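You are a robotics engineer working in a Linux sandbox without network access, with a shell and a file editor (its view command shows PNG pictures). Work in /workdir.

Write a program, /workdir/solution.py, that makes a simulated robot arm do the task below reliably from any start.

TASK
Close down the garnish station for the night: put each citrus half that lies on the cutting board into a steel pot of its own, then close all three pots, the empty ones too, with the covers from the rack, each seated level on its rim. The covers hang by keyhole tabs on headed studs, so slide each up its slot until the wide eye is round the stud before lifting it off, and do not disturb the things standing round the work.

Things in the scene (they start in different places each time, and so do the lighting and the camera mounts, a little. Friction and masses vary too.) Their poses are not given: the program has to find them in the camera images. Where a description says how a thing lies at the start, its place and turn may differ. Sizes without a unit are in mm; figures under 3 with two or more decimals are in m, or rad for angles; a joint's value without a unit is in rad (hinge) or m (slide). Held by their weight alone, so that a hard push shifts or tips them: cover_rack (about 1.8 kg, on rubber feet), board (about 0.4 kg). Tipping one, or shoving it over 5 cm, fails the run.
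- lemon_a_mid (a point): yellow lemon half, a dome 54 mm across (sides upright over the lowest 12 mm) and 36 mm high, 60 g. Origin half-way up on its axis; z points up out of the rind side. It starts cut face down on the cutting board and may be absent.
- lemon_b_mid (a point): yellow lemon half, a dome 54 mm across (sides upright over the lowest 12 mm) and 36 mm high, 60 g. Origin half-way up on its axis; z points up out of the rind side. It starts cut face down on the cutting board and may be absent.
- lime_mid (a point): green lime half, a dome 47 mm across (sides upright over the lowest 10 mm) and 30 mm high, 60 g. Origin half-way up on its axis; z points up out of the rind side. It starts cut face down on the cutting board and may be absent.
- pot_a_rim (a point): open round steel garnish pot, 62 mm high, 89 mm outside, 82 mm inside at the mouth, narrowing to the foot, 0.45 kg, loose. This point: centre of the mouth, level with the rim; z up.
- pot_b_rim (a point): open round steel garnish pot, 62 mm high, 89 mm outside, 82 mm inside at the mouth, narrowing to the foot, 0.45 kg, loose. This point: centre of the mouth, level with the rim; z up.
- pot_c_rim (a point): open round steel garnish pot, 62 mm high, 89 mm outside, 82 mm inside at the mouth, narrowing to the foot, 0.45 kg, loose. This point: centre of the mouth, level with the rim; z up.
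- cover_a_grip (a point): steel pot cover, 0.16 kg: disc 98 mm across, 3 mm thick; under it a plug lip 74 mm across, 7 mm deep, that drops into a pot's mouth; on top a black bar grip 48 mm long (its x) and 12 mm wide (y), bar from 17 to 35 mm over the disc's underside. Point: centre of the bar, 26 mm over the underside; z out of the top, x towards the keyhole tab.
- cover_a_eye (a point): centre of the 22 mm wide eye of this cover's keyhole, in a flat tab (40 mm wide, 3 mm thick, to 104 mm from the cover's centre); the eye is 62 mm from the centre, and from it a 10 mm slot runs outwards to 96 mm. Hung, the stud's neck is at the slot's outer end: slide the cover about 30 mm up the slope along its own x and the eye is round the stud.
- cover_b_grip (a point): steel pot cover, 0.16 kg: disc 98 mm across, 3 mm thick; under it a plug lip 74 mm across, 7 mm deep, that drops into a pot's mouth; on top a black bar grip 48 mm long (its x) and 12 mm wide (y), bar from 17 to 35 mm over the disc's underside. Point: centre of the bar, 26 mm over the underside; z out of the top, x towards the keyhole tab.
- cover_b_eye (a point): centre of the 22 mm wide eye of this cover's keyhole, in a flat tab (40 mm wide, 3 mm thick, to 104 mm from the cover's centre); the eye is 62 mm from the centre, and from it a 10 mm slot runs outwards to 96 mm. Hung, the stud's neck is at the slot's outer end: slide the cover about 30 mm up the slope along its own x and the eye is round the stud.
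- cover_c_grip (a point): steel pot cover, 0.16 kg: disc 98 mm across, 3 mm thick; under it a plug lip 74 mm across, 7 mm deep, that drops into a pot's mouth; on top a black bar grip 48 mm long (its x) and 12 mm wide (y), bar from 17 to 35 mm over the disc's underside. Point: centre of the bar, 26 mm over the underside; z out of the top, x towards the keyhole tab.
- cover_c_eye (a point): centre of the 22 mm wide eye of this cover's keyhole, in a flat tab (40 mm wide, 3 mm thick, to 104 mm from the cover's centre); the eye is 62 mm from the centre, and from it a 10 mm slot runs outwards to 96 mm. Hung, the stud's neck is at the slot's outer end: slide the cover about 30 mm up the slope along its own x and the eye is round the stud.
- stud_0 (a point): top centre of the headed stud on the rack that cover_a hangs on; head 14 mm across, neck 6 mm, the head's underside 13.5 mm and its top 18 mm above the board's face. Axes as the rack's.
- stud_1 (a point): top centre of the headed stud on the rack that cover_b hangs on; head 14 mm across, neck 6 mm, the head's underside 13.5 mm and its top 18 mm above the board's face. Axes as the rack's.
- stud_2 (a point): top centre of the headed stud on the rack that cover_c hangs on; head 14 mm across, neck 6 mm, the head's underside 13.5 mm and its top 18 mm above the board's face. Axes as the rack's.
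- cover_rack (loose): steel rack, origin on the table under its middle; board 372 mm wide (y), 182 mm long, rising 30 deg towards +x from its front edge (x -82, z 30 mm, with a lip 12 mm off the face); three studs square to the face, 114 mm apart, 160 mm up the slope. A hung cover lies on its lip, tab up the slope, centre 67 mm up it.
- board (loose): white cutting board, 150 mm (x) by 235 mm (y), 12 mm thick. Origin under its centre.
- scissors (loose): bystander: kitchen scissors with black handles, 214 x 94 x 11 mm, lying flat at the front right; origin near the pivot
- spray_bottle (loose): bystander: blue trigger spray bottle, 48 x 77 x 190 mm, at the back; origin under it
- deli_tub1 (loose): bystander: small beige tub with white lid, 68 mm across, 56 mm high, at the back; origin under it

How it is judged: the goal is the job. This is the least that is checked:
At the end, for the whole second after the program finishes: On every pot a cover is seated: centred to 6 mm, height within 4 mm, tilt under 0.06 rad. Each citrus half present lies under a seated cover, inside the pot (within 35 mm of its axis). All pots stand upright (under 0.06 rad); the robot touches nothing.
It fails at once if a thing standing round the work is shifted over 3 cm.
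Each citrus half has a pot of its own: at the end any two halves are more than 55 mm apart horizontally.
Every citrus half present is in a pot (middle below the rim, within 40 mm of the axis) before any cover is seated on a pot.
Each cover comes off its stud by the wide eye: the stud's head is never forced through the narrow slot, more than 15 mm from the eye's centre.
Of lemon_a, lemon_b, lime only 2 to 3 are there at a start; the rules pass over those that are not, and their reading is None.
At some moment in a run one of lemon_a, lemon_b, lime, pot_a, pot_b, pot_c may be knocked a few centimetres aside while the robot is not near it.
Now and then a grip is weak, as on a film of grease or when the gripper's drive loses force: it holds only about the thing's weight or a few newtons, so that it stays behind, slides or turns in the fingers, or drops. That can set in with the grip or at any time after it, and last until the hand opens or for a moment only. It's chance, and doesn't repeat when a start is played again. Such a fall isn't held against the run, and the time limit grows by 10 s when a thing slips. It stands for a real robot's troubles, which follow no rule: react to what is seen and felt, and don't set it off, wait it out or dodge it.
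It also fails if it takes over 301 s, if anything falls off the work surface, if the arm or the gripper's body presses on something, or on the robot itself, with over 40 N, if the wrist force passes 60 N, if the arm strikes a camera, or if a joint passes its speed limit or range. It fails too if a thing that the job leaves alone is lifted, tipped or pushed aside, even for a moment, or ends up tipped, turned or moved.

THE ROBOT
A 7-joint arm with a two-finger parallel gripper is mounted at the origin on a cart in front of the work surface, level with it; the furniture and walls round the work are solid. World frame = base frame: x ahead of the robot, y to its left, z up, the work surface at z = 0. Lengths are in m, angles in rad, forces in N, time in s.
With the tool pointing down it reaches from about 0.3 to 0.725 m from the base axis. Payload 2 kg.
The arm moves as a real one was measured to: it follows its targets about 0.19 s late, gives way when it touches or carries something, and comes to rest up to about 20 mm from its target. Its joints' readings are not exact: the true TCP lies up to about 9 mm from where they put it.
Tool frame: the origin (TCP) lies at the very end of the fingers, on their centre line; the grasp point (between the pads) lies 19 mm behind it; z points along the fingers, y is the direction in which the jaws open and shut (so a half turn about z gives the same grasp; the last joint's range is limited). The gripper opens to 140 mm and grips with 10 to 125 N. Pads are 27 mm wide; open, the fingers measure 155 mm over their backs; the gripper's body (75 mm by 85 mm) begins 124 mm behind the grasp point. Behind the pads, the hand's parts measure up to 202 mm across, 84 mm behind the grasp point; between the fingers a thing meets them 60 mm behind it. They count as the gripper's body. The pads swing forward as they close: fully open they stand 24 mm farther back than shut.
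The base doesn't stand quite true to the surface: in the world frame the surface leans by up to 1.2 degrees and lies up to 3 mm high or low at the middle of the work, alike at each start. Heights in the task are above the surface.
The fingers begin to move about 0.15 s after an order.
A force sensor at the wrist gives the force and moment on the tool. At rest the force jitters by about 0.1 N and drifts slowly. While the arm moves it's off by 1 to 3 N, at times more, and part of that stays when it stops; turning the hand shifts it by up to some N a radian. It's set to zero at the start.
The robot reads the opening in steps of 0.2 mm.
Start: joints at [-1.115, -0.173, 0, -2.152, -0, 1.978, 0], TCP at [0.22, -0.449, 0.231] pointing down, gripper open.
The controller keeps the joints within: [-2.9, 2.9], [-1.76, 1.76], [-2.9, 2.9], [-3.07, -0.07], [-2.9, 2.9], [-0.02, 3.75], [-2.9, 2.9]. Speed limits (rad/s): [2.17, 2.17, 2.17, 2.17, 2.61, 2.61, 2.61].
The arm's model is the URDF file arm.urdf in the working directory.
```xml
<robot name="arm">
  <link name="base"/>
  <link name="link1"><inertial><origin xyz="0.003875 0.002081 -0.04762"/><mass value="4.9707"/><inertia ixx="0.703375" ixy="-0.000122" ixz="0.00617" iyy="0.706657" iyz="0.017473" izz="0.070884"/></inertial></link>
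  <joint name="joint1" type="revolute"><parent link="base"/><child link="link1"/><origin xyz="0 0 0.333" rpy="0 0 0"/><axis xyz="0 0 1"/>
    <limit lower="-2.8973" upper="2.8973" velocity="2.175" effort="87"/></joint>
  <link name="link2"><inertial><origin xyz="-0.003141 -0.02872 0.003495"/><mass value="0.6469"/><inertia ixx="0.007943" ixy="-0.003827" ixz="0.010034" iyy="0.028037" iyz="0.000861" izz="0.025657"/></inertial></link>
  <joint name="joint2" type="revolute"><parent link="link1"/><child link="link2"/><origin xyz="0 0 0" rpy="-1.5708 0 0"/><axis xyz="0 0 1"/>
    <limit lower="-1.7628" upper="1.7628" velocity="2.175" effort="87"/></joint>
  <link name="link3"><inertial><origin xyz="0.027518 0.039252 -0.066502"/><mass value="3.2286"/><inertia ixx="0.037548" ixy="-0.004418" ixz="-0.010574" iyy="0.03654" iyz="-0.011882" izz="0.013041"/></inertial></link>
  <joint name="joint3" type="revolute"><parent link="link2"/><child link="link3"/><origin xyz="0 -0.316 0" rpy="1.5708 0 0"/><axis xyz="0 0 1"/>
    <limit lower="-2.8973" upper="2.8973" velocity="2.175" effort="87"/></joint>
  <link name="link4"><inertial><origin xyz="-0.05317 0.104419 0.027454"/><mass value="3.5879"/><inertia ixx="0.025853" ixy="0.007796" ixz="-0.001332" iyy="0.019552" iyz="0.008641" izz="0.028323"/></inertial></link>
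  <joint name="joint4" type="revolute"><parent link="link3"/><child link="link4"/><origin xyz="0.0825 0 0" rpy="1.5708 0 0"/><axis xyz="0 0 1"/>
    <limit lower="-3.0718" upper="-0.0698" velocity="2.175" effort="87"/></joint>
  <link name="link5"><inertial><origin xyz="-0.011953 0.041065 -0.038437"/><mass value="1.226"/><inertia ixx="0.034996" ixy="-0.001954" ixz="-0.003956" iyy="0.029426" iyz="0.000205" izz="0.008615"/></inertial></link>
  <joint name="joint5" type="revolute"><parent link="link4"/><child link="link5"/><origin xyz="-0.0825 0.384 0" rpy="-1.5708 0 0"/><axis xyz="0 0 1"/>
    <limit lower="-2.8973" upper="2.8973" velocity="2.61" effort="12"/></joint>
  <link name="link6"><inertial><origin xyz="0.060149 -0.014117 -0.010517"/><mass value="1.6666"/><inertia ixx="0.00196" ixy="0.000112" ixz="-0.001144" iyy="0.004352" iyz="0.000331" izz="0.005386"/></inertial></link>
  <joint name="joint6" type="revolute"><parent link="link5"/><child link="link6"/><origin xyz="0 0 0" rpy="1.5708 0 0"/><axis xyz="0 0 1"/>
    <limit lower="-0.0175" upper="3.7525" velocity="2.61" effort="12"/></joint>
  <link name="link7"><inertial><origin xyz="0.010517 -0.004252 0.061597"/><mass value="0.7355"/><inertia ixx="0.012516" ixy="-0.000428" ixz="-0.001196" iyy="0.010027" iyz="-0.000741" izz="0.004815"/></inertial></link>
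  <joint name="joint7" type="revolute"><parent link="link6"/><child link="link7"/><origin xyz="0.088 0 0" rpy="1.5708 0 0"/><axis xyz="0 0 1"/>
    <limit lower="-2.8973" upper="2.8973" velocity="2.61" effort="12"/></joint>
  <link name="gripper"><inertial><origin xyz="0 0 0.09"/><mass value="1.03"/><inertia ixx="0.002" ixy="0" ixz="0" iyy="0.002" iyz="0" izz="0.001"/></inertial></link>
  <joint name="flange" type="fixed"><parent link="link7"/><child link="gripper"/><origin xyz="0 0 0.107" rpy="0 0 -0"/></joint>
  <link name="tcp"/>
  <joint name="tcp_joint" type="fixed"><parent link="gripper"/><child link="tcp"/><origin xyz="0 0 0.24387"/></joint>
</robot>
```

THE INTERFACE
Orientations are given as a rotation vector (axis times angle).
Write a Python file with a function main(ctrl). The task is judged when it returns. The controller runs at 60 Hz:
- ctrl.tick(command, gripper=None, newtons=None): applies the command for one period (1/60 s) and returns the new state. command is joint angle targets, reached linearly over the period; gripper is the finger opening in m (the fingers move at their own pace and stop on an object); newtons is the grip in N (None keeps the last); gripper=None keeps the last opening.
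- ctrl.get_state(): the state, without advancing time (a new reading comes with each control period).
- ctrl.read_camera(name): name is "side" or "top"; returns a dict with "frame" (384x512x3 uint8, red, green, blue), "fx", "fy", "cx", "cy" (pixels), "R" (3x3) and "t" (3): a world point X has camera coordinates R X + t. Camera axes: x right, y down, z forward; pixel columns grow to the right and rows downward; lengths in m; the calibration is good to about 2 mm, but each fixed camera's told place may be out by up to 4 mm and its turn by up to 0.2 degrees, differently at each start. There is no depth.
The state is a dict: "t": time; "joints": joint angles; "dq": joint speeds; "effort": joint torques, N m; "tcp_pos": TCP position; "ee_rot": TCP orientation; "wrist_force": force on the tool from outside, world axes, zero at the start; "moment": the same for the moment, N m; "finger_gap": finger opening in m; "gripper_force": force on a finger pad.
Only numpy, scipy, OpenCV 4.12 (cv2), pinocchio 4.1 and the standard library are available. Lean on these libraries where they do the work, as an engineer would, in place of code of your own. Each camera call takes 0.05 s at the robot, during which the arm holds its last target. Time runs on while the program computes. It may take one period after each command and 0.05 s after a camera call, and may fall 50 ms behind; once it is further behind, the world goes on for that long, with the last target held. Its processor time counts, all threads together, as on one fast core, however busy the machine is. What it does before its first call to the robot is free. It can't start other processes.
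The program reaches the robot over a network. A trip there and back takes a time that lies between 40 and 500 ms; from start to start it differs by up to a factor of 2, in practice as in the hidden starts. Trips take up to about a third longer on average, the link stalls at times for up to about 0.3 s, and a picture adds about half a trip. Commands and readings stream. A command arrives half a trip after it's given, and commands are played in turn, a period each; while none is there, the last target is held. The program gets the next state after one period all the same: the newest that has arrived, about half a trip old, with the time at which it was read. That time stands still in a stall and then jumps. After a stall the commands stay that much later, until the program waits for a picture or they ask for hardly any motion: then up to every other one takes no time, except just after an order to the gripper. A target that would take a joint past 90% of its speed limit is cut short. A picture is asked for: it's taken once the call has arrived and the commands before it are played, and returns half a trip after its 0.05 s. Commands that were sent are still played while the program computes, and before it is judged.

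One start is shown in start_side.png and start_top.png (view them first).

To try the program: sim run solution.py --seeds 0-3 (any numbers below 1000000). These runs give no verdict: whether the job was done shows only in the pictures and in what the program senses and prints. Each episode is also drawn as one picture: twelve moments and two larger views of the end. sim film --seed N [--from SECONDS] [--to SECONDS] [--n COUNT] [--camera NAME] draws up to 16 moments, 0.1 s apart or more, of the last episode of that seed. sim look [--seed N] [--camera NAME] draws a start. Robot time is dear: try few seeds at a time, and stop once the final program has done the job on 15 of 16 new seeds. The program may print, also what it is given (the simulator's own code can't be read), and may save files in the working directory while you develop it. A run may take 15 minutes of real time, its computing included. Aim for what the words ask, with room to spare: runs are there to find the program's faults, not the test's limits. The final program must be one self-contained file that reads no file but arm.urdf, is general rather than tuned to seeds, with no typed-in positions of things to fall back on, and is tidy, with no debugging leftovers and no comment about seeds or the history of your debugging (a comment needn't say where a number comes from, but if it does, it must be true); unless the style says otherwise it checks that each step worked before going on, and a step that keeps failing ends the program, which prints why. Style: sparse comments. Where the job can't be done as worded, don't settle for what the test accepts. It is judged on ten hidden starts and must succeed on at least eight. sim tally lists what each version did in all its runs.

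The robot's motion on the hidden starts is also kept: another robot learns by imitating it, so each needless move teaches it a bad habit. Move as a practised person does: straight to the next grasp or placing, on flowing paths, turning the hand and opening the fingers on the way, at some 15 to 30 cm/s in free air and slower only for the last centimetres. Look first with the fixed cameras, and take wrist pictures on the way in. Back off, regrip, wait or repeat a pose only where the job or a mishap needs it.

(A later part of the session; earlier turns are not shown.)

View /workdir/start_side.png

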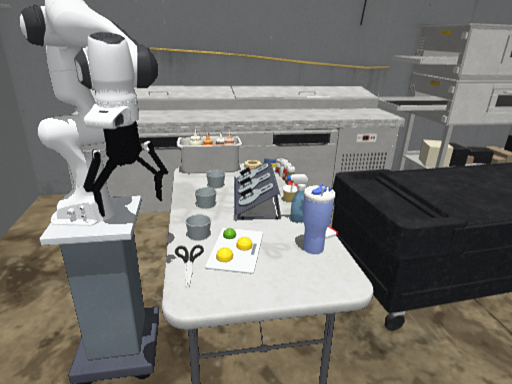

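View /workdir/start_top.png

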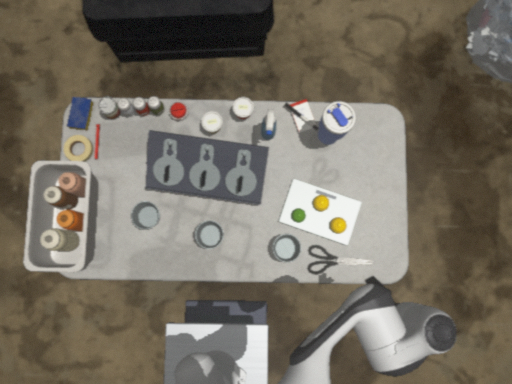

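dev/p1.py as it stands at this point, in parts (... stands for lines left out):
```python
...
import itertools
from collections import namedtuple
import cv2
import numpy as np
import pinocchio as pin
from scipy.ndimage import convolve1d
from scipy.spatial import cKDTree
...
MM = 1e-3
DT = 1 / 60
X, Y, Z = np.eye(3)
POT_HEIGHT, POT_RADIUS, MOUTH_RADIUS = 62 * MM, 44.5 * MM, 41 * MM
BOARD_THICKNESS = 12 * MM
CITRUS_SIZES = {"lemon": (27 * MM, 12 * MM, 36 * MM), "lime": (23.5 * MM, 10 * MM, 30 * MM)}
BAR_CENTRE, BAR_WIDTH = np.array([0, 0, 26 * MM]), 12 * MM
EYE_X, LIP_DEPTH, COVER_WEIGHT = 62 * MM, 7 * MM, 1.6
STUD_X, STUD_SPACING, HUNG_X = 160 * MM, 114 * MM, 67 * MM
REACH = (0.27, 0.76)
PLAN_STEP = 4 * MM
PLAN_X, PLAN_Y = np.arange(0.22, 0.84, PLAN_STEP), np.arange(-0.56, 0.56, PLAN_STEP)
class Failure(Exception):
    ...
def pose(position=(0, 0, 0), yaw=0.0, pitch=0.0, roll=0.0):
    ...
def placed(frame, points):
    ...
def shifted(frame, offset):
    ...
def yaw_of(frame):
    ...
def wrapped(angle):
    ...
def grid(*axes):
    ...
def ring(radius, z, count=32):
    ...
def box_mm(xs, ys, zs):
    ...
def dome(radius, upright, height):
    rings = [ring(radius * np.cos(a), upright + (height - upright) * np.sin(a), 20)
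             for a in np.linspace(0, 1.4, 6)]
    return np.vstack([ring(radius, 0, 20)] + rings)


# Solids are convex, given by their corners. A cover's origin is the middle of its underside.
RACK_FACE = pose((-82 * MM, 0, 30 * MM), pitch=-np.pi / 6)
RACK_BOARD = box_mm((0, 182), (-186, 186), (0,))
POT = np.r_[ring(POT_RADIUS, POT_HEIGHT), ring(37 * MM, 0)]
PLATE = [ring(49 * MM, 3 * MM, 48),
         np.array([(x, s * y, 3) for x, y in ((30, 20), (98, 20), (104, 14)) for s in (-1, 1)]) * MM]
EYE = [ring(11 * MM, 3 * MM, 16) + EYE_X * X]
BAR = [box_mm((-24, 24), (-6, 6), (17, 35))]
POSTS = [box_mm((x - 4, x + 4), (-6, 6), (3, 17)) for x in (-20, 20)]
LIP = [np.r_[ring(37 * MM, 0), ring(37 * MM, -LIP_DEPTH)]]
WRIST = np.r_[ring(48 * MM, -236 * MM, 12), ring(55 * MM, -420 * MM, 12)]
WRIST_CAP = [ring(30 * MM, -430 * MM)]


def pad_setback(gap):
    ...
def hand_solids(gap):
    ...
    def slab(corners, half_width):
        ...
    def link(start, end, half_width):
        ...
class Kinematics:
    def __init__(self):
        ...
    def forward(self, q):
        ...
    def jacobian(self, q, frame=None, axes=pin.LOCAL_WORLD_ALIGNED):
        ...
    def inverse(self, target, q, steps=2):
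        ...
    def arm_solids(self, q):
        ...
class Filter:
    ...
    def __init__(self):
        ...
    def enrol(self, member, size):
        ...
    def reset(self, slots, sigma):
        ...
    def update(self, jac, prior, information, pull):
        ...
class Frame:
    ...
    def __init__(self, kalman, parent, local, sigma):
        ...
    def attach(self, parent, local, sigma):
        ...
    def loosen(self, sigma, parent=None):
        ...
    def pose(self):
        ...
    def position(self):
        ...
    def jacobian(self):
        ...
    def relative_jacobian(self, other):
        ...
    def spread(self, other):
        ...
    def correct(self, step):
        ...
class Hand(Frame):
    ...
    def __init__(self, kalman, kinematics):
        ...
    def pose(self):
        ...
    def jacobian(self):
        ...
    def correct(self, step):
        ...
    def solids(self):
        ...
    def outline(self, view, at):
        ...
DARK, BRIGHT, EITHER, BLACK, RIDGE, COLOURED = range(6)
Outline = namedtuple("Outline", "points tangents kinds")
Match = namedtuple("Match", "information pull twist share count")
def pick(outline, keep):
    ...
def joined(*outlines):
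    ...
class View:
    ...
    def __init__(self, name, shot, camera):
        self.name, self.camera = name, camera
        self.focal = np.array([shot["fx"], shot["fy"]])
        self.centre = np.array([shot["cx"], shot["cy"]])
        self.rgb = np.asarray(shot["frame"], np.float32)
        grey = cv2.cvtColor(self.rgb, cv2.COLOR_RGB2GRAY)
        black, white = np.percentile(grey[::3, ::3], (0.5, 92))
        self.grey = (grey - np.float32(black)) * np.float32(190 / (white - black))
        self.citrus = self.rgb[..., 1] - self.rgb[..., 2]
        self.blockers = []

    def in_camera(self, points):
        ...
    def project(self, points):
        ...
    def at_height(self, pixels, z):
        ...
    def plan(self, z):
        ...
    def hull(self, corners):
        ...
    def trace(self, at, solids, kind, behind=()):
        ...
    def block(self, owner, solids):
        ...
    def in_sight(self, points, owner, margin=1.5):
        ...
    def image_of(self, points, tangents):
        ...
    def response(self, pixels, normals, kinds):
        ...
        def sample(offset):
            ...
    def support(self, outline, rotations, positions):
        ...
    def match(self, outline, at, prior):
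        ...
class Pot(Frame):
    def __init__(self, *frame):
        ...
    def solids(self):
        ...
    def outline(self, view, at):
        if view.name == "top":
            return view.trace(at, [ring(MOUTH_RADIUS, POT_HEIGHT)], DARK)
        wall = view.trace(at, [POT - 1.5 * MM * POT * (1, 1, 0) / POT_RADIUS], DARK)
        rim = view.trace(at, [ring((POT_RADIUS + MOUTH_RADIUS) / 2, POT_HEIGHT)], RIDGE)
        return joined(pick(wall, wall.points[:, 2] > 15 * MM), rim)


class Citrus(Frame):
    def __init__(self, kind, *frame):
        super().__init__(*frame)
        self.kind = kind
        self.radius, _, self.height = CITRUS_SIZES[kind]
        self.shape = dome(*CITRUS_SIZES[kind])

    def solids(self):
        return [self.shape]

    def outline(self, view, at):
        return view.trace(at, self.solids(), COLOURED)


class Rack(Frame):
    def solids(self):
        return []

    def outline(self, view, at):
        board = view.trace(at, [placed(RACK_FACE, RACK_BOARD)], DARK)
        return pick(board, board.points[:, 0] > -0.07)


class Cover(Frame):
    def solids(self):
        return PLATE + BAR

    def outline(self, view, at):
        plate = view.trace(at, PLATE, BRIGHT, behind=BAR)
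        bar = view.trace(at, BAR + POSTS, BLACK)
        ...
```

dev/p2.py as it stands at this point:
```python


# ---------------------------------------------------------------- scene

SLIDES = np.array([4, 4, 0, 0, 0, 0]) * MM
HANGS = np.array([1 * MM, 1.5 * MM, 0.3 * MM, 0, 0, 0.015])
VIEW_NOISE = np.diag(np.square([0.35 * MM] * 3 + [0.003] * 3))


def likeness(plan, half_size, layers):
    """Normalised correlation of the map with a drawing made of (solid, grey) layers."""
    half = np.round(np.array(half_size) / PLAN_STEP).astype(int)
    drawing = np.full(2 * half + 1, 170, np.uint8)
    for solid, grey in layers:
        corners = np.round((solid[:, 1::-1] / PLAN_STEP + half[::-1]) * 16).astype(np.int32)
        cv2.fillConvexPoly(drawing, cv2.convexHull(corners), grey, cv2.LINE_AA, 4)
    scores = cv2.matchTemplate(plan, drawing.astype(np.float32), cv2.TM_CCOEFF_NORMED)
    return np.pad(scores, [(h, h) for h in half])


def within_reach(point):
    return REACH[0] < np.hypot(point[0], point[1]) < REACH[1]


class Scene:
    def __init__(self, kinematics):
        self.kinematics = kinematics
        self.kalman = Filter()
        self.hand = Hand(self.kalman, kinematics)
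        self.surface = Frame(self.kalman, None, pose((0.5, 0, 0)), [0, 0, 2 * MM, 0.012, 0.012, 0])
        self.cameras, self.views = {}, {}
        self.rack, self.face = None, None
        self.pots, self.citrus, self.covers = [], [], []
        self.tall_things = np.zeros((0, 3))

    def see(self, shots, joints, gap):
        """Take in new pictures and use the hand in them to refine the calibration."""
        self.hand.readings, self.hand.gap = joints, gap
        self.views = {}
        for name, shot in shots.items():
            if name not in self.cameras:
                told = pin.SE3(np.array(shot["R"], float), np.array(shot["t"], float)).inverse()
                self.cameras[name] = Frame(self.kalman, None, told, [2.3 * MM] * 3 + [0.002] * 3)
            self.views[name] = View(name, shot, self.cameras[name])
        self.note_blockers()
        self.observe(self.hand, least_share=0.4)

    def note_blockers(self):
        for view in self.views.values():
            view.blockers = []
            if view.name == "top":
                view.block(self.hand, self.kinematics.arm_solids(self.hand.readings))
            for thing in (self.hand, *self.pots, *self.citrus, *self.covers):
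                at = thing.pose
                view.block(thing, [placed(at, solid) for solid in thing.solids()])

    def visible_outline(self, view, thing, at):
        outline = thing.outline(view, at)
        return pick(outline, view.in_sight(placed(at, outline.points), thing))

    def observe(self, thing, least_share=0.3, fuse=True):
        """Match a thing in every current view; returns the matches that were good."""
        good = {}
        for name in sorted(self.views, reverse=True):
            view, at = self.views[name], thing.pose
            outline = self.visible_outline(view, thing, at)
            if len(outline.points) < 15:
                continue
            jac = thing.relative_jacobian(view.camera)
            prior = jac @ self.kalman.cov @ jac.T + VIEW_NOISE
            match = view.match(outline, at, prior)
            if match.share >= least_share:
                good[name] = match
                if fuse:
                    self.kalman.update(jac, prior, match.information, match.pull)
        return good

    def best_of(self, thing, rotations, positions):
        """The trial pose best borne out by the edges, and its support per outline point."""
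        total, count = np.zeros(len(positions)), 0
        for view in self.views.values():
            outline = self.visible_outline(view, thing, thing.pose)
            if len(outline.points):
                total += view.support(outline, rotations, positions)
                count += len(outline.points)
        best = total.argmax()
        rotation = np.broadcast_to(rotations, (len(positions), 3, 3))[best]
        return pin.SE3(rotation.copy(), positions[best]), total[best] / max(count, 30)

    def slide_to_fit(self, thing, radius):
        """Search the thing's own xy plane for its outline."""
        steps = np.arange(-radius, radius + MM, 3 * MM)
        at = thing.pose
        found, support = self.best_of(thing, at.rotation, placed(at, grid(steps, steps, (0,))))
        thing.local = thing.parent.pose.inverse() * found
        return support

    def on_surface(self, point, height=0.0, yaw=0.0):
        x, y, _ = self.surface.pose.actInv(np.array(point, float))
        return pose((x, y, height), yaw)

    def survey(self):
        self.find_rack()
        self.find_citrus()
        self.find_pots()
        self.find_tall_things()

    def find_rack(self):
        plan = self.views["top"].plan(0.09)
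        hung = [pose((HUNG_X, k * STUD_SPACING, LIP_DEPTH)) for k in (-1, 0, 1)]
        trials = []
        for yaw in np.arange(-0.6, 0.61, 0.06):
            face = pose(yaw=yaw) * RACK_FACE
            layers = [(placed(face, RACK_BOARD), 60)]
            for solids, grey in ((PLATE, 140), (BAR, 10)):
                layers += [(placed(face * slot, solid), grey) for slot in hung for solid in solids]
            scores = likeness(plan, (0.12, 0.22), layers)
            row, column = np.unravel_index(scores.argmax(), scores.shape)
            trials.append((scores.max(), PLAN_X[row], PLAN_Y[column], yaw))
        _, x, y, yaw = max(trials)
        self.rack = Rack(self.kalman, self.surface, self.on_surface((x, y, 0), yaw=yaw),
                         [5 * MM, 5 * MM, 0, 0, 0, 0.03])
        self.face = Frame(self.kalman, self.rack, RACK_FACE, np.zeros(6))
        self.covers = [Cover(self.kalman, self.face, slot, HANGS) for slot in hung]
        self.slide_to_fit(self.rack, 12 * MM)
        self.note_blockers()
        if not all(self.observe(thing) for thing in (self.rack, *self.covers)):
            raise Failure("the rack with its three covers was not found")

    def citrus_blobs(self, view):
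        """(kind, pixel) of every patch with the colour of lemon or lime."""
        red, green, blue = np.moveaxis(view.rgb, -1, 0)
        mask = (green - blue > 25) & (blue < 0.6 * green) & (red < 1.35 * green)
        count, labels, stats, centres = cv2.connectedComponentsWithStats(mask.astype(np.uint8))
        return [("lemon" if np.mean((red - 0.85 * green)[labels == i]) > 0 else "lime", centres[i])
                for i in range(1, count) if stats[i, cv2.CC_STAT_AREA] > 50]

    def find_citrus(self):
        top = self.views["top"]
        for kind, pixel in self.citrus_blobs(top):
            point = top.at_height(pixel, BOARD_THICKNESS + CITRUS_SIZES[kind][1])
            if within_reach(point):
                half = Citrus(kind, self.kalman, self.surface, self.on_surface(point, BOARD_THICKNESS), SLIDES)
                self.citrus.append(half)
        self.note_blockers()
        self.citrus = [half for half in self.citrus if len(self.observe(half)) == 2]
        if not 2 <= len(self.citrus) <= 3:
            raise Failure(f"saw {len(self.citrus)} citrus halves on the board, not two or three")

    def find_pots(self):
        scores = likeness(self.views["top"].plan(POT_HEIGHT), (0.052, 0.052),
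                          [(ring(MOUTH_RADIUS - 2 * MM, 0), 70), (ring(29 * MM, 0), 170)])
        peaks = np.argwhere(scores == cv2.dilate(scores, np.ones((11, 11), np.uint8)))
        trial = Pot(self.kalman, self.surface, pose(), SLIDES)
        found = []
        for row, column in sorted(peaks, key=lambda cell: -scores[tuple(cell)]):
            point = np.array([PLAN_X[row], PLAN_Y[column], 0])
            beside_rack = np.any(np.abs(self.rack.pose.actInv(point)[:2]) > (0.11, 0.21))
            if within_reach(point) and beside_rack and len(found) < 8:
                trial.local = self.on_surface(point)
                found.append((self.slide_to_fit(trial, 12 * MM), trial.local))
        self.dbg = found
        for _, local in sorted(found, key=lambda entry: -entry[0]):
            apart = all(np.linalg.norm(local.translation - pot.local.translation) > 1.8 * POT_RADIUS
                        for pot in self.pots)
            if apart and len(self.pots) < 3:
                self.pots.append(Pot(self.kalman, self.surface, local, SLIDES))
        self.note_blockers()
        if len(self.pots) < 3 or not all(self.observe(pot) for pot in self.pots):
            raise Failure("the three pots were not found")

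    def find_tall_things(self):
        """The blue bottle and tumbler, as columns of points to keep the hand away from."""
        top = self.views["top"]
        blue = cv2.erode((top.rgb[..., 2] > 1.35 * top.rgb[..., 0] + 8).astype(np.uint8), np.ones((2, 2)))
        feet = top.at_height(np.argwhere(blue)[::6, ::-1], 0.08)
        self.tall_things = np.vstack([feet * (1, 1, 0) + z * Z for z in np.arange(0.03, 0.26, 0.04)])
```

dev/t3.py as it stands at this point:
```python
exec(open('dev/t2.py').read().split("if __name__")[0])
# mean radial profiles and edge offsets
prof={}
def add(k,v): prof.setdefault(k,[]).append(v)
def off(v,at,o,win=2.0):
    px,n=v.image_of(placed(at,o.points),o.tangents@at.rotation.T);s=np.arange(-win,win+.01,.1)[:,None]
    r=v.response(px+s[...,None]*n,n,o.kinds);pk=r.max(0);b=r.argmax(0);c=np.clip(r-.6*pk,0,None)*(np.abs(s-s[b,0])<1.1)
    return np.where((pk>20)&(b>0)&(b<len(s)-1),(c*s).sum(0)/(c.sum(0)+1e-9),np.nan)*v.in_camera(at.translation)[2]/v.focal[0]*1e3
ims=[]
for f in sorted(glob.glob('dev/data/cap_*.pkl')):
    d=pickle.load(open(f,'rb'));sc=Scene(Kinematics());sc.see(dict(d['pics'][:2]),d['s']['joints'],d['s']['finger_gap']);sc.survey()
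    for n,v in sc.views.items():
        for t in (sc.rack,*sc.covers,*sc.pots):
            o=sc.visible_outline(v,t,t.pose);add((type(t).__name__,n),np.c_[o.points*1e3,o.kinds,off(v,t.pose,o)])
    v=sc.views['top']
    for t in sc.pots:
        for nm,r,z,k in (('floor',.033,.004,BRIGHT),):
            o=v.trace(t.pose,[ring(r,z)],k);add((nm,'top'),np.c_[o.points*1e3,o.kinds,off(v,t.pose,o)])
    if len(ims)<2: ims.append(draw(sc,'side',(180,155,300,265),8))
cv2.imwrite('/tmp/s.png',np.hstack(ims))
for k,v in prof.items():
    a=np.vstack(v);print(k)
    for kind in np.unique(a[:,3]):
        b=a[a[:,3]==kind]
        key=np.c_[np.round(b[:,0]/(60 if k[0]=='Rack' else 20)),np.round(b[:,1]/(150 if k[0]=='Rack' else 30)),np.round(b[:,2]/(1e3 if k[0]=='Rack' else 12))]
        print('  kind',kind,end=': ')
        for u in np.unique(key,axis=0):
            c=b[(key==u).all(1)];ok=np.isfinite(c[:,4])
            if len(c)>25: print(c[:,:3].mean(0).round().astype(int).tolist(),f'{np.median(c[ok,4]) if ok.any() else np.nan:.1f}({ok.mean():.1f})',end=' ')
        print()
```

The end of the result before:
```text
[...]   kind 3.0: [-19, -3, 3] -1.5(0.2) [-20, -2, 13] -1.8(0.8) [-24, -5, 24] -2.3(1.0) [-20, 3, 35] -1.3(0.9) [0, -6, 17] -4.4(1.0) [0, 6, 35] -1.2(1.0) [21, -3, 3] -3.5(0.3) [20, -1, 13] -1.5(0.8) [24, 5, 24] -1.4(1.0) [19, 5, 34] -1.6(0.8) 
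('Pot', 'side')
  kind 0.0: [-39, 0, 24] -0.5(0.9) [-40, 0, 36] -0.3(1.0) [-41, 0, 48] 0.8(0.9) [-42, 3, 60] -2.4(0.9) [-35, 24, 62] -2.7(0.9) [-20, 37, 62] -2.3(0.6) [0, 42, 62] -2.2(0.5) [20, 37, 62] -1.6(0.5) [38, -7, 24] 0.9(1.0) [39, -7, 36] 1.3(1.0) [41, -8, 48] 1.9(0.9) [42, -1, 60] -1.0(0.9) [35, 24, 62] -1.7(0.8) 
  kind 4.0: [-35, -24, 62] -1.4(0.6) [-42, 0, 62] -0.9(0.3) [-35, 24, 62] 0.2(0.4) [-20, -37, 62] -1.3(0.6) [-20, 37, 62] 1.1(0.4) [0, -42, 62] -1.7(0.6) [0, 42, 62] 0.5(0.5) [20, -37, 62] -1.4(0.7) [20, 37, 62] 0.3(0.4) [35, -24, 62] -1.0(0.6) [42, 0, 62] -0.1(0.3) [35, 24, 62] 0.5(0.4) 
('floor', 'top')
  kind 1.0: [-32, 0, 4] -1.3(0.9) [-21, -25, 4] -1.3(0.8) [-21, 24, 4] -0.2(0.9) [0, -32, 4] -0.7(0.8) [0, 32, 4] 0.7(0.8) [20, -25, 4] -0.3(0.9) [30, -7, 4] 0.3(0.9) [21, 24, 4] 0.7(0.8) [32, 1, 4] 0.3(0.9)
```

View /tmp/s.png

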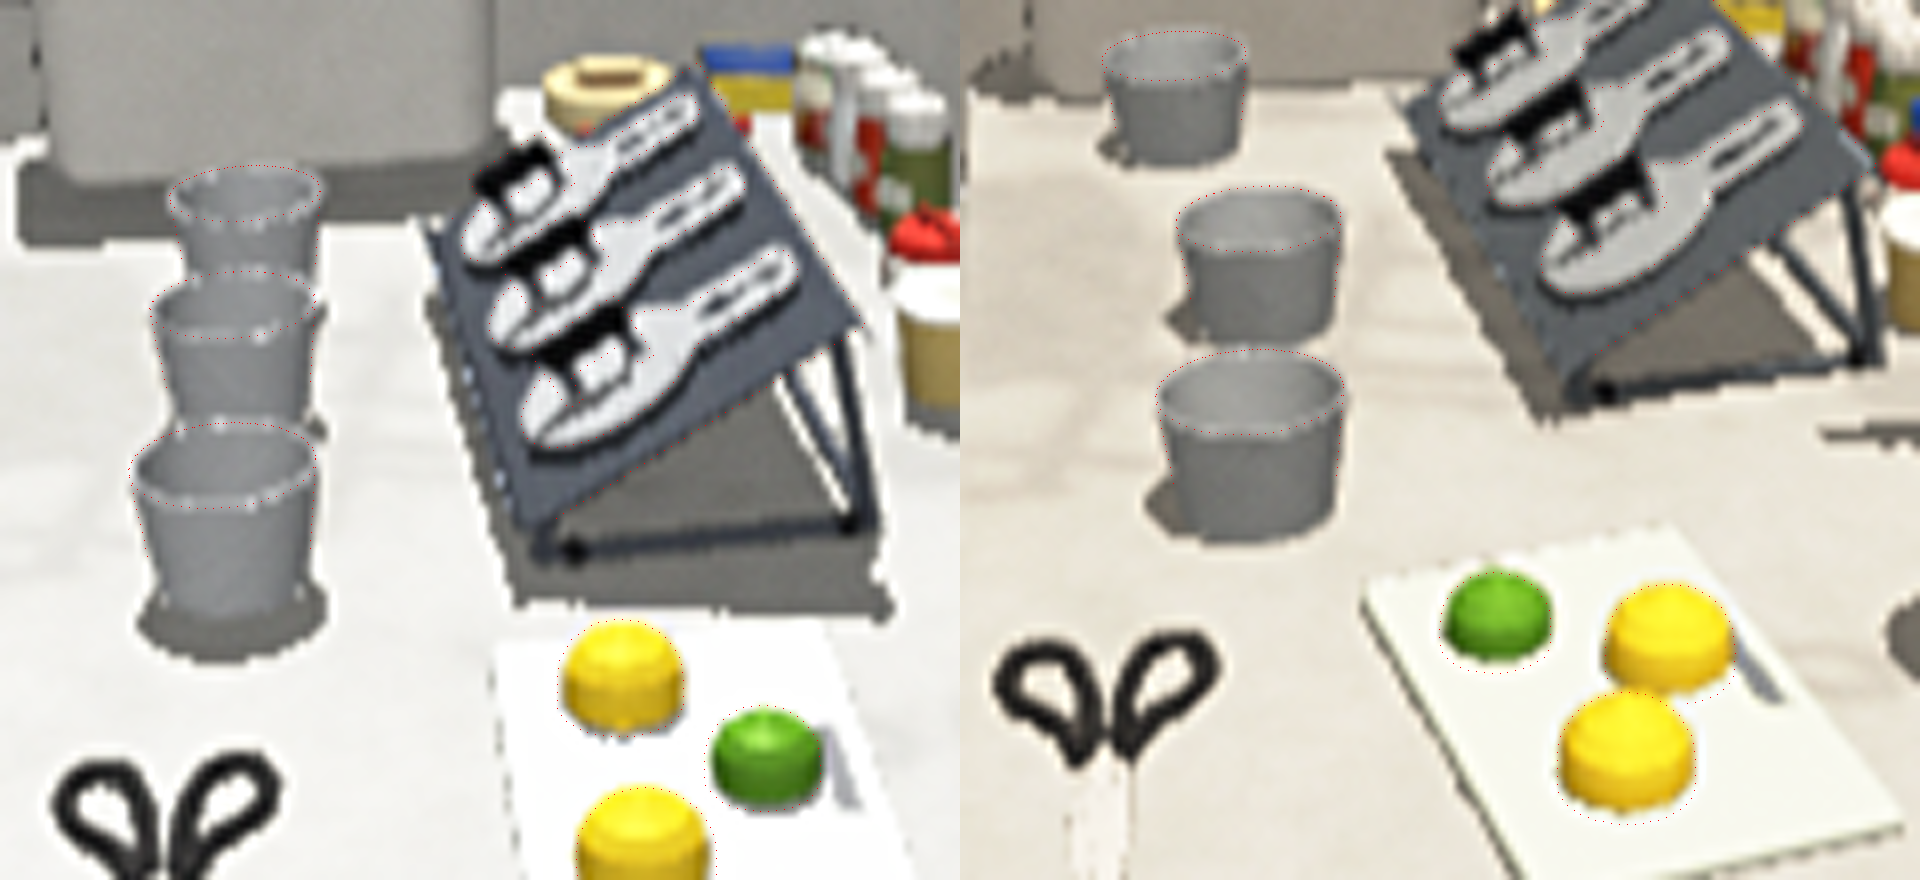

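```bash
cd /workdir; python3 - <<'E'
s=open('dev/p1.py').read()
a=s.index("class Rack(Frame)");b=s.index("class Cover(")
s=s[:a]+s[b:]
s=s.replace('''BAR = [box_mm((-24, 24), (-6, 6), (17, 35))]
POSTS = [box_mm((x - 4, x + 4), (-6, 6), (3, 17)) for x in (-20, 20)]''','''BAR = [box_mm((-22.5, 22.5), (-4.5, 4.5), (21.5, 34))]
POSTS = [box_mm((x - 3, x + 3), (-3, 3), (5, 22)) for x in (-19, 19)]''')
s=s.replace("((30, 20), (98, 20), (104, 14))","((30, 20.5), (94, 20.5), (101, 18), (104, 12))")
s=s.replace("ring(11 * MM, 3 * MM, 16)","ring(10.5 * MM, 3 * MM, 16)")
a=s.index("        if view.name == \"top\":\n            return view.trace(at, [ring(MOUTH");b=s.index("class Citrus")
s=s[:a]+'''        rim = view.trace(at, [ring((POT_RADIUS + MOUTH_RADIUS) / 2, POT_HEIGHT - 0.5 * MM)], RIDGE)
        eye = at.actInv(view.camera.position)
        if view.name == "top":
            mouth = view.trace(at, [ring(MOUTH_RADIUS, POT_HEIGHT)], DARK)
            edge = view.trace(at, [ring(POT_RADIUS, POT_HEIGHT)], BRIGHT)
            floor = view.trace(at, [ring(33 * MM, 4 * MM)], BRIGHT)

            def slant(outline):
                return outline.points[:, :2] @ eye[:2] / np.hypot(*outline.points[:, :2].T) / eye[2]
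            return joined(pick(mouth, slant(mouth) < 0.07), pick(rim, slant(rim) > 0.07),
                          pick(edge, slant(edge) > 0.17), pick(floor, slant(floor) < 0.07))
        wall = view.trace(at, [POT], DARK)
        mouth = view.trace(at, [ring(MOUTH_RADIUS, POT_HEIGHT - 2 * MM)], DARK)
        return joined(pick(wall, np.abs(wall.points[:, 2] - 36 * MM) < 20 * MM), rim,
                      pick(mouth, mouth.points[:, :2] @ eye[:2] < -0.01))


'''+s[b:]
s=s.replace("self.citrus = self.rgb[..., 1] - self.rgb[..., 2]","self.citrus = 200 * (self.rgb[..., 1] - self.rgb[..., 2]) / (self.rgb[..., 1] + 20)")
s=s.replace("return view.trace(at, self.solids(), COLOURED)","return view.trace(at, [self.rind], COLOURED)").replace("        self.shape = dome(*CITRUS_SIZES[kind])\n","        self.shape = dome(*CITRUS_SIZES[kind])\n        self.rind = dome(*np.subtract(CITRUS_SIZES[kind], (2.5 * MM, 0, 1 * MM)))\n")
open('dev/p1.py','w').write(s)
s=open('dev/p2.py').read()
s=s.replace("self.rack = Rack(","self.rack = Frame(").replace("        self.slide_to_fit(self.rack, 12 * MM)\n","").replace("for thing in (self.rack, *self.covers)):","for thing in self.covers):")
s=s.replace("[1 * MM, 1.5 * MM, 0.3 * MM, 0, 0, 0.015]","[0.5 * MM, 1 * MM, 0.2 * MM, 0, 0, 0.01]")
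s=s.replace("[(ring(MOUTH_RADIUS - 2 * MM, 0), 70), (ring(29 * MM, 0), 170)]","[(ring(POT_RADIUS, 0), 70), (ring(30 * MM, 0), 170)]").replace("(0.052, 0.052)","(0.056, 0.056)")
s=s.replace("found.append((self.slide_to_fit(trial, 12 * MM)","found.append((self.slide_to_fit(trial, 18 * MM)")
open('dev/p2.py','w').write(s)
s=open('dev/t3.py').read()
s=s.replace("(sc.rack,*sc.covers,*sc.pots)","(*sc.covers,*sc.pots,*sc.citrus)").replace("(type(t).__name__,n)","(type(t).__name__+getattr(t,'kind',''),n)").replace("for t in sc.pots:","for t in []:").replace("len(c)>25","len(c)>15")
open('dev/t3.py','w').write(s)
s=open('dev/t2.py').read()
s=s.replace("sc.rack,","")
open('dev/t2.py','w').write(s)
E
python3 dev/t3.py; python3 dev/t2.py v| grep -v Hand | cut -c1-150
```

```text
('Cover', 'top')
  kind 0.0: [59, 0, 3] -0.4(1.0) [72, 0, 3] 0.3(0.6) 
  kind 1.0: [-39, -28, 3] -0.3(1.0) [-48, 0, 3] 0.2(1.0) [-39, 28, 3] 0.1(1.0) [-15, -46, 3] -0.2(1.0) [-25, -42, 3] -0.3(1.0) [-25, 42, 3] 0.2(1.0) [-15, 47, 3] 0.3(1.0) [0, -49, 3] -0.3(1.0) [0, 49, 3] 0.3(1.0) [15, -47, 3] -0.3(1.0) [25, -42, 3] -0.3(1.0) [25, 42, 3] 0.2(1.0) [14, 47, 3] 0.1(1.0) [40, -28, 3] -0.1(1.0) [40, 28, 3] 0.1(1.0) [61, -20, 3] 0.2(1.0) [60, 20, 3] 0.3(1.0) [81, -20, 3] 0.1(1.0) [80, 20, 3] 0.2(1.0) [97, -19, 3] -0.4(1.0) [104, 0, 3] 0.0(1.0) [97, 19, 3] -0.6(1.0) 
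  kind 3.0: [-19, -3, 5] 0.4(0.8) [-22, -3, 11] 0.6(1.0) [-18, -5, 23] 0.1(0.9) [-19, 2, 34] -0.3(0.7) [-1, -5, 22] 0.6(1.0) [0, 4, 34] -0.2(0.9) [21, -1, 5] -4.5(0.3) [20, 1, 12] 1.5(0.2) [18, -2, 22] 0.1(0.8) [17, 4, 34] -0.4(0.9) 
('Pot', 'top')
  kind 0.0: [-35, -21, 62] -0.1(0.9) [-40, 3, 62] 0.2(1.0) [-34, 22, 62] -0.1(1.0) [-20, -35, 62] 0.3(0.8) [-20, 35, 62] -0.4(0.9) [1, -40, 62] 0.2(0.8) [0, 40, 62] -0.1(1.0) [21, -34, 62] -0.2(0.9) [21, 35, 62] -0.5(1.0) [35, -21, 62] -0.2(1.0) [40, 0, 62] -0.2(1.0) [34, 22, 62] -0.4(1.0) 
  kind 1.0: [-35, -27, 62] -0.5(1.0) [-32, 3, 4] -0.6(1.0) [-20, -25, 4] -0.1(1.0) [-20, -39, 62] -0.4(0.9) [-21, 24, 4] -0.1(1.0) [0, -32, 4] -0.1(1.0) [0, -44, 62] -0.1(1.0) [0, 32, 4] 0.2(1.0) [21, -24, 4] -0.0(1.0) [17, -41, 62] -1.1(0.8) [30, -8, 4] 0.0(1.0) [21, 24, 4] 0.3(1.0) [32, 1, 4] 0.1(1.0) 
  kind 4.0: [-36, -23, 62] 1.0(0.1) [-42, -5, 62] 1.8(0.2) [-21, -37, 62] 1.1(0.0) [0, -42, 62] nan(0.0) [20, -37, 62] -0.2(0.0) [34, -26, 62] nan(0.0) 
('Citruslime', 'top')
  kind 5.0: [-19, 1, 0] -1.3(1.0) [0, -20, 13] -1.1(1.0) [0, 20, 0] -2.0(1.0) [18, 0, 12] -1.3(1.0) 
('Citruslemon', 'top')
  kind 5.0: [-14, -19, 12] -0.2(1.0) [-23, 1, 0] -0.4(1.0) [-15, 19, 0] -0.8(1.0) [-4, -24, 13] -0.5(1.0) [4, -23, 18] -0.7(1.0) [0, 24, 0] -0.8(1.0) [14, -18, 18] -0.8(1.0) [23, 6, 12] -0.1(1.0) [22, -7, 18] -0.5(1.0) [14, 20, 0] -0.5(1.0) [17, 18, 12] -0.2(1.0) 
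('Cover', 'side')
  kind 1.0: [-40, -27, 3] 0.6(1.0) [-48, 1, 3] 0.2(1.0) [-39, 28, 3] 0.9(1.0) [-15, -47, 3] 0.6(1.0) [-25, -42, 3] 0.7(1.0) [-28, 40, 3] 1.7(1.0) [0, -49, 3] 0.8(1.0) [15, -47, 3] 0.6(1.0) [25, -42, 3] 0.6(1.0) [25, 42, 3] 1.0(0.8) [40, -27, 3] 0.8(1.0) [40, 27, 3] 1.1(1.0) [59, -20, 3] 1.9(1.0) [60, 20, 3] 2.4(1.0) [80, -20, 3] 1.5(1.0) [80, 20, 3] 2.0(1.0) [97, -19, 3] 0.6(1.0) [104, 0, 3] -0.3(1.0) [97, 19, 3] 1.9(1.0) 
  kind 3.0: [-19, -2, 5] 1.3(0.4) [-19, 0, 12] 3.0(0.8) [-20, -3, 23] 0.5(1.0) [-18, 2, 34] -0.4(0.9) [0, -5, 22] 1.2(1.0) [0, 5, 34] -0.5(1.0) [19, -2, 5] -1.1(0.2) [19, 0, 12] 0.8(0.8) [19, 0, 22] 0.3(1.0) [18, 4, 34] -0.8(0.9) 
('Pot', 'side')
  kind 0.0: [-40, 0, 24] -1.2(1.0) [-41, 0, 36] -1.0(1.0) [-43, 0, 48] -0.1(0.9) [-41, 7, 58] -1.0(0.9) [-34, 22, 60] 0.0(0.9) [-20, 35, 60] -0.2(0.6) [0, 40, 60] -0.1(0.4) [20, 35, 60] 0.3(0.5) [39, -7, 24] -1.0(1.0) [41, -7, 36] -0.6(1.0) [42, -8, 48] 0.0(0.9) [41, 4, 58] 0.2(0.9) [34, 22, 60] -0.1(0.9) 
  kind 4.0: [-35, -24, 62] -0.5(0.6) [-42, 0, 62] -0.1(0.3) [-35, 24, 62] 0.4(0.4) [-20, -37, 62] -0.5(0.6) [-20, 37, 62] 0.9(0.5) [0, -42, 62] -1.1(0.6) [0, 42, 62] 0.1(0.5) [20, -37, 62] -1.1(0.7) [20, 37, 62] -0.1(0.4) [35, -24, 62] -1.0(0.7) [41, 0, 62] -0.6(0.3) [35, 24, 62] -0.1(0.5) 
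('Citruslime', 'side')
  kind 5.0: [-19, -5, 1] -0.9(1.0) [-20, 5, 12] 0.1(1.0) [-14, 9, 21] -0.9(1.0) [0, -20, 0] -1.3(1.0) [0, 12, 25] -1.4(1.0) [19, -8, 1] -0.5(1.0) [20, -1, 12] 0.2(1.0) [15, 5, 22] -0.9(1.0) 
('Citruslemon', 'side')
  kind 5.0: [-15, -19, 0] -1.0(1.0) [-23, -3, 1] -0.4(1.0) [-24, 5, 12] 0.7(1.0) [-17, 10, 24] -0.1(1.0) [0, -24, 0] -1.1(1.0) [-2, 14, 29] -1.1(1.0) [1, 11, 32] -1.3(1.0) [0, 16, 29] -1.3(1.0) [14, -19, 0] -1.1(1.0) [22, -9, 1] -0.3(1.0) [24, -4, 11] 0.8(1.0) [18, 5, 25] -0.3(1.0) 
t 0.087 0.221 surf -0.0006 [10.69 -0.09 -0.04] off [ 2.95 -2.15  1.81 -8.64 10.77 -7.7   4.92] [0.61 0.47 0.42 0.18 0.13 0.12 0.09 0.08]
    Cover [602.04 -95.58  67.76] ['top n=185 sh=0.94 px=[-0.02  0.08]', 'side n=125 sh=0.85 px=[0.02 0.09]'] (array([  66.69, -113.96,    6.99]), np.f
    Cover [601.67  18.33  69.14] ['top n=189 sh=0.95 px=[-0.01  0.03]', 'side n=101 sh=0.78 px=[0.07 0.05]'] (array([67.  , -0.03,  6.99]), np.float64
    Cover [601.21 132.48  70.45] ['top n=190 sh=0.94 px=[-0.02 -0.05]', 'side n=95 sh=0.79 px=[0.   0.07]'] (array([ 67.2 , 114.12,   6.99]), np.float
    Pot [ 414.03 -131.83   -2.05] ['top n=146 sh=0.79 px=[-0.02  0.01]', 'side n=99 sh=0.68 px=[-0.01  0.02]'] 
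    Pot [427.65  50.96  -0.09] ['top n=128 sh=0.67 px=[ 0.01 -0.01]', 'side n=86 sh=0.55 px=[-0.02 -0.02]'] 
    Pot [442.43 207.32   1.58] ['top n=137 sh=0.68 px=[ 0.01 -0.03]', 'side n=77 sh=0.57 px=[-0.09 -0.03]'] 
    Citrus [ 617.91 -360.6     7.53] ['top n=41 sh=0.95 px=[ 0.08 -0.06]', 'side n=41 sh=1.00 px=[-0.03 -0.15]'] 
    Citrus [ 571.59 -291.95    8.26] ['top n=48 sh=1.00 px=[ 0.04 -0.01]', 'side n=46 sh=1.00 px=[-0.   -0.09]'] 
    Citrus [ 556.42 -415.28    6.94] ['top n=49 sh=1.00 px=[0.03 0.05]', 'side n=52 sh=1.00 px=[ 0.07 -0.07]'] 
t 0.025 0.211 surf -0.0028 [6.66 5.22 0.01] off [ 1.53 -3.29  0.99 -9.94  7.94 -6.69  6.2 ] [0.55 0.35 0.36 0.2  0.12 0.11 0.09 0.05]
    Cover [629.72 -11.82  65.96] ['top n=190 sh=0.95 px=[-0.02  0.01]', 'side n=121 sh=0.86 px=[0.03 0.06]'] (array([  66.89, -114.29,    6.97]), np.f
    Cover [617.52 101.85  66.83] ['top n=194 sh=0.94 px=[-0.  0.]', 'side n=97 sh=0.84 px=[-0.01  0.04]'] (array([66.95,  0.05,  6.99]), np.float64(-0
    Cover [605.32 215.41  67.65] ['top n=195 sh=0.95 px=[-0.04 -0.02]', 'side n=89 sh=0.82 px=[-0.03  0.09]'] (array([ 66.98, 114.26,   6.98]), np.flo
    Pot [ 429.46 -142.86   -3.35] ['top n=147 sh=0.82 px=[0.03 0.03]', 'side n=98 sh=0.50 px=[ 0.06 -0.19]'] 
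    Pot [411.38 308.62  -0.25] ['top n=146 sh=0.70 px=[0.01 0.01]', 'side n=73 sh=0.37 px=[ 0.02 -0.01]'] 
    Pot [446.11  55.17  -2.12] ['top n=129 sh=0.72 px=[0.05 0.  ]', 'side n=85 sh=0.49 px=[-0.   -0.18]'] 
    Citrus [ 588.63 -324.      6.61] ['top n=49 sh=1.00 px=[-0.01 -0.05]', 'side n=38 sh=0.95 px=[-0.08  0.07]'] 
    Citrus [ 556.76 -400.52    6.27] ['top n=49 sh=1.00 px=[0.02 0.03]', 'side n=51 sh=0.92 px=[ 0.06 -0.04]'] 
    Citrus [ 522.29 -290.74    7.18] ['top n=42 sh=0.93 px=[-0.02  0.03]', 'side n=39 sh=1.00 px=[0.08 0.  ]'] 
t 0.019 0.211 surf -0.0018 [ 8.98  2.93 -0.  ] off [ 3.14 -1.71  2.37 -8.    8.37 -7.9   4.28] [0.71 0.51 0.51 0.2  0.15 0.05 0.09 0.01]
    Cover [573.29 -76.92  66.63] ['top n=188 sh=0.91 px=[-0.02  0.1 ]', 'side n=122 sh=0.90 px=[0.02 0.08]'] (array([  66.61, -114.02,    7.  ]), np.f
    Cover [580.16  36.89  67.74] ['top n=193 sh=0.94 px=[-0.02  0.02]', 'side n=101 sh=0.80 px=[0.03 0.13]'] (array([66.86,  0.  ,  6.98]), np.float64
    Cover [587.2  150.83  68.93] ['top n=192 sh=0.93 px=[-0.03 -0.12]', 'side n=93 sh=0.85 px=[-0.03  0.13]'] (array([ 67.29, 114.17,   6.95]), np.flo
    Pot [420.58 -97.48  -2.48] ['top n=148 sh=0.95 px=[0.   0.05]', 'side n=96 sh=0.71 px=[ 0.09 -0.07]'] 
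    Pot [372.57 258.03   0.86] ['top n=144 sh=0.74 px=[-0.   -0.02]', 'side n=75 sh=0.54 px=[-0.09 -0.03]'] 
    Pot [414.62  98.33  -0.7 ] ['top n=130 sh=0.78 px=[0.02 0.  ]', 'side n=85 sh=0.60 px=[-0.   -0.11]'] 
    Citrus [ 578.4  -285.92    7.37] ['top n=49 sh=1.00 px=[ 0.01 -0.03]', 'side n=46 sh=1.00 px=[-0.02 -0.1 ]'] 
    Citrus [ 538.53 -383.48    6.61] ['top n=49 sh=1.00 px=[ 0.06 -0.  ]', 'side n=50 sh=1.00 px=[-0.02 -0.13]'] 
t 0.017 0.214 surf -0.0023 [7.87 8.66 0.03] off [ 2.42 -1.37  1.64 -6.78  7.18 -8.3   2.95] [ 0.53  0.49  0.58  0.26 -0.02  0.04  0.03 -0.01]
    Cover [ 578.32 -172.29   65.08] ['top n=186 sh=0.95 px=[-0.01  0.03]', 'side n=128 sh=0.79 px=[-0.03  0.07]'] (array([  66.72, -114.07,    7.  ]),
    Cover [611.45 -63.08  65.74] ['top n=188 sh=0.95 px=[-0.02  0.01]', 'side n=104 sh=0.70 px=[0.01 0.1 ]'] (array([66.91,  0.05,  6.98]), np.float64
    Cover [644.52  46.04  66.32] ['top n=188 sh=0.95 px=[-0.04 -0.07]', 'side n=95 sh=0.74 px=[-0.07  0.19]'] (array([ 67.03, 114.08,   6.93]), np.flo
    Pot [460.75 -66.77  -2.49] ['top n=135 sh=0.87 px=[0.01 0.04]', 'side n=93 sh=0.54 px=[ 0.06 -0.07]'] 
    Pot [533.26 278.94  -0.4 ] ['top n=143 sh=0.74 px=[0.04 0.01]', 'side n=74 sh=0.72 px=[ 0.   -0.11]'] 
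    Pot [460.92  59.61  -1.5 ] ['top n=126 sh=0.78 px=[0.02 0.03]', 'side n=81 sh=0.70 px=[ 0.06 -0.05]'] 
    Citrus [ 486.59 -387.67    6.76] ['top n=42 sh=0.62 px=[-0.04 -0.01]', 'side n=43 sh=1.00 px=[ 0.02 -0.08]'] 
    Citrus [ 446.84 -328.93    7.57] ['top n=49 sh=1.00 px=[0.07 0.  ]', 'side n=48 sh=1.00 px=[ 0.01 -0.17]'] 
    Citrus [ 408.   -456.76    6.9 ] ['top n=50 sh=1.00 px=[0.06 0.02]', 'side n=55 sh=1.00 px=[ 0.04 -0.09]'] 
t 0.018 0.205 surf -0.0016 [8.91 1.46 0.01] off [ 0.46 -2.46 -0.42 -8.95  6.65 -6.68  2.41] [0.65 0.5  0.4  0.19 0.12 0.12 0.06 0.09]
    Cover [628.71 -23.83  67.4 ] ['top n=187 sh=0.95 px=[-0.01  0.03]', 'side n=120 sh=0.87 px=[0.04 0.1 ]'] (array([  66.74, -113.88,    6.97]), np.f
    Cover [625.84  90.03  68.52] ['top n=189 sh=0.95 px=[-0.02 -0.02]', 'side n=99 sh=0.84 px=[0.   0.09]'] (array([66.92,  0.01,  6.97]), np.float64(
    Cover [622.89 203.98  69.55] ['top n=188 sh=0.94 px=[-0.02 -0.04]', 'side n=92 sh=0.82 px=[-0.03  0.16]'] (array([ 66.98, 114.01,   6.95]), np.flo
    Pot [ 417.55 -167.64   -2.97] ['top n=140 sh=0.91 px=[0.03 0.04]', 'side n=99 sh=0.66 px=[ 0.05 -0.09]'] 
    Pot [480.66  41.3   -1.2 ] ['top n=125 sh=0.79 px=[-0.02 -0.03]', 'side n=86 sh=0.55 px=[-0.04 -0.02]'] 
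    Pot [470.87 160.04  -0.13] ['top n=129 sh=0.69 px=[0.1  0.01]', 'side n=73 sh=0.71 px=[-0.1  -0.33]'] 
    Citrus [ 593.27 -352.13    7.13] ['top n=48 sh=1.00 px=[0.03 0.01]', 'side n=49 sh=0.96 px=[ 0.03 -0.25]'] 
    Citrus [ 559.69 -258.97    8.01] ['top n=41 sh=0.98 px=[0.02 0.01]', 'side n=38 sh=0.95 px=[ 0.08 -0.16]'] 
t 0.016 0.208 surf -0.0018 [ 8.44  1.21 -0.01] off [ 0.14 -0.88 -1.12 -8.81  6.63 -5.2   0.18] [0.63 0.5  0.64 0.17 0.11 0.1  0.04 0.  ]
    Cover [601.1  -29.64  67.18] ['top n=189 sh=0.94 px=[-0.02  0.08]', 'side n=122 sh=0.90 px=[0.02 0.07]'] (array([  66.61, -113.87,    6.98]), np.f
    Cover [594.35  84.05  68.31] ['top n=192 sh=0.95 px=[-0.02 -0.01]', 'side n=99 sh=0.87 px=[-0.03  0.08]'] (array([66.94,  0.03,  6.98]), np.float6
    Cover [587.55 197.74  69.39] ['top n=196 sh=0.95 px=[-0.02 -0.09]', 'side n=93 sh=0.84 px=[-0.04  0.09]'] (array([ 67.21, 113.93,   6.96]), np.flo
    Pot [ 436.97 -188.39   -3.32] ['top n=139 sh=0.91 px=[0.02 0.04]', 'side n=103 sh=0.71 px=[ 0.07 -0.08]'] 
    Pot [443.34  10.51  -1.65] ['top n=135 sh=0.87 px=[0.02 0.02]', 'side n=89 sh=0.58 px=[ 0.01 -0.1 ]'] 
    Pot [437.02 196.65  -0.07] ['top n=137 sh=0.77 px=[ 0.03 -0.05]', 'side n=78 sh=0.59 px=[-0.12 -0.16]'] 
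    Citrus [ 604.07 -316.28    7.4 ] ['top n=49 sh=1.00 px=[0.01 0.05]', 'side n=47 sh=1.00 px=[ 0.11 -0.12]'] 
    Citrus [ 592.44 -219.85    8.23] ['top n=41 sh=0.95 px=[-0.   -0.01]', 'side n=37 sh=1.00 px=[ 0.04 -0.13]'] 
t 0.017 0.211 surf -0.0015 [6.83 4.48 0.02] off [ 2.91 -2.11  1.61 -8.31 10.6  -6.75  3.57] [0.54 0.42 0.46 0.23 0.08 0.08 0.09 0.08]
    Cover [ 612.32 -131.25   66.51] ['top n=185 sh=0.82 px=[-0.    0.04]', 'side n=128 sh=0.84 px=[-0.01  0.12]'] (array([  66.68, -114.23,    6.97]),
    Cover [617.89 -17.07  67.37] ['top n=189 sh=0.85 px=[-0.02 -0.01]', 'side n=105 sh=0.83 px=[-0.01  0.1 ]'] (array([66.87,  0.09,  6.99]), np.float
    Cover [623.54  96.92  68.21] ['top n=189 sh=0.87 px=[-0.04 -0.04]', 'side n=97 sh=0.77 px=[0.06 0.17]'] (array([ 67.13, 114.22,   6.94]), np.float
    Pot [469.17 -40.2   -1.61] ['top n=129 sh=0.90 px=[0.03 0.1 ]', 'side n=90 sh=0.58 px=[ 0.13 -0.19]'] 
    Pot [502.54 311.06   0.64] ['top n=143 sh=0.74 px=[ 0.03 -0.  ]', 'side n=73 sh=0.48 px=[ 0.   -0.13]'] 
    Pot [455.86 130.48  -0.39] ['top n=122 sh=0.77 px=[0.01 0.02]', 'side n=80 sh=0.50 px=[ 0.05 -0.04]'] 
    Citrus [ 556.39 -389.1     7.62] ['top n=48 sh=1.00 px=[ 0.03 -0.02]', 'side n=50 sh=1.00 px=[-0.05 -0.11]'] 
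    Citrus [ 517.86 -308.7     8.34] ['top n=48 sh=1.00 px=[ 0.05 -0.01]', 'side n=47 sh=1.00 px=[-0.03 -0.15]'] 
    Citrus [ 505.14 -450.02    7.43] ['top n=42 sh=1.00 px=[ 0.04 -0.05]', 'side n=45 sh=1.00 px=[-0.06 -0.1 ]'] 
t 0.016 0.212 surf -0.0021 [7.24 0.56 0.01] off [ 1.8  -3.51  0.62 -9.58  8.6  -5.89  2.12] [ 0.76  0.68  0.52  0.14  0.09  0.05 -0.01  0.01]
    Cover [613.87 -11.66  67.12] ['top n=194 sh=0.96 px=[-0.01  0.08]', 'side n=118 sh=0.85 px=[0.01 0.1 ]'] (array([  66.61, -114.22,    6.99]), np.f
    Cover [621.05 102.41  68.07] ['top n=194 sh=0.96 px=[-0.03  0.  ]', 'side n=94 sh=0.78 px=[0.01 0.16]'] (array([66.9 ,  0.07,  6.97]), np.float64(
    Cover [628.23 216.3   69.03] ['top n=196 sh=0.94 px=[-0.03 -0.03]', 'side n=92 sh=0.78 px=[0.07 0.1 ]'] (array([ 67.19, 114.19,   6.96]), np.float
    Pot [ 404.49 -157.35   -3.18] ['top n=148 sh=1.00 px=[-0.01 -0.02]', 'side n=99 sh=0.73 px=[-0.04 -0.  ]'] 
    Pot [436.14  -8.74  -2.12] ['top n=143 sh=0.96 px=[0.05 0.02]', 'side n=87 sh=0.60 px=[ 0.03 -0.19]'] 
    Pot [410.59 257.54  -0.18] ['top n=144 sh=0.76 px=[ 0.01 -0.01]', 'side n=75 sh=0.61 px=[-0.05 -0.05]'] 
    Citrus [ 590.88 -316.88    7.57] ['top n=49 sh=1.00 px=[ 0.01 -0.03]', 'side n=47 sh=0.85 px=[-0.05 -0.22]'] 
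    Citrus [ 537.3  -250.18    8.08] ['top n=49 sh=1.00 px=[ 0.03 -0.03]', 'side n=44 sh=0.95 px=[-0.04 -0.23]'] 
    Citrus [ 530.8  -380.33    7.14] ['top n=42 sh=0.76 px=[0.   0.04]', 'side n=42 sh=0.83 px=[ 0.06 -0.09]']
```

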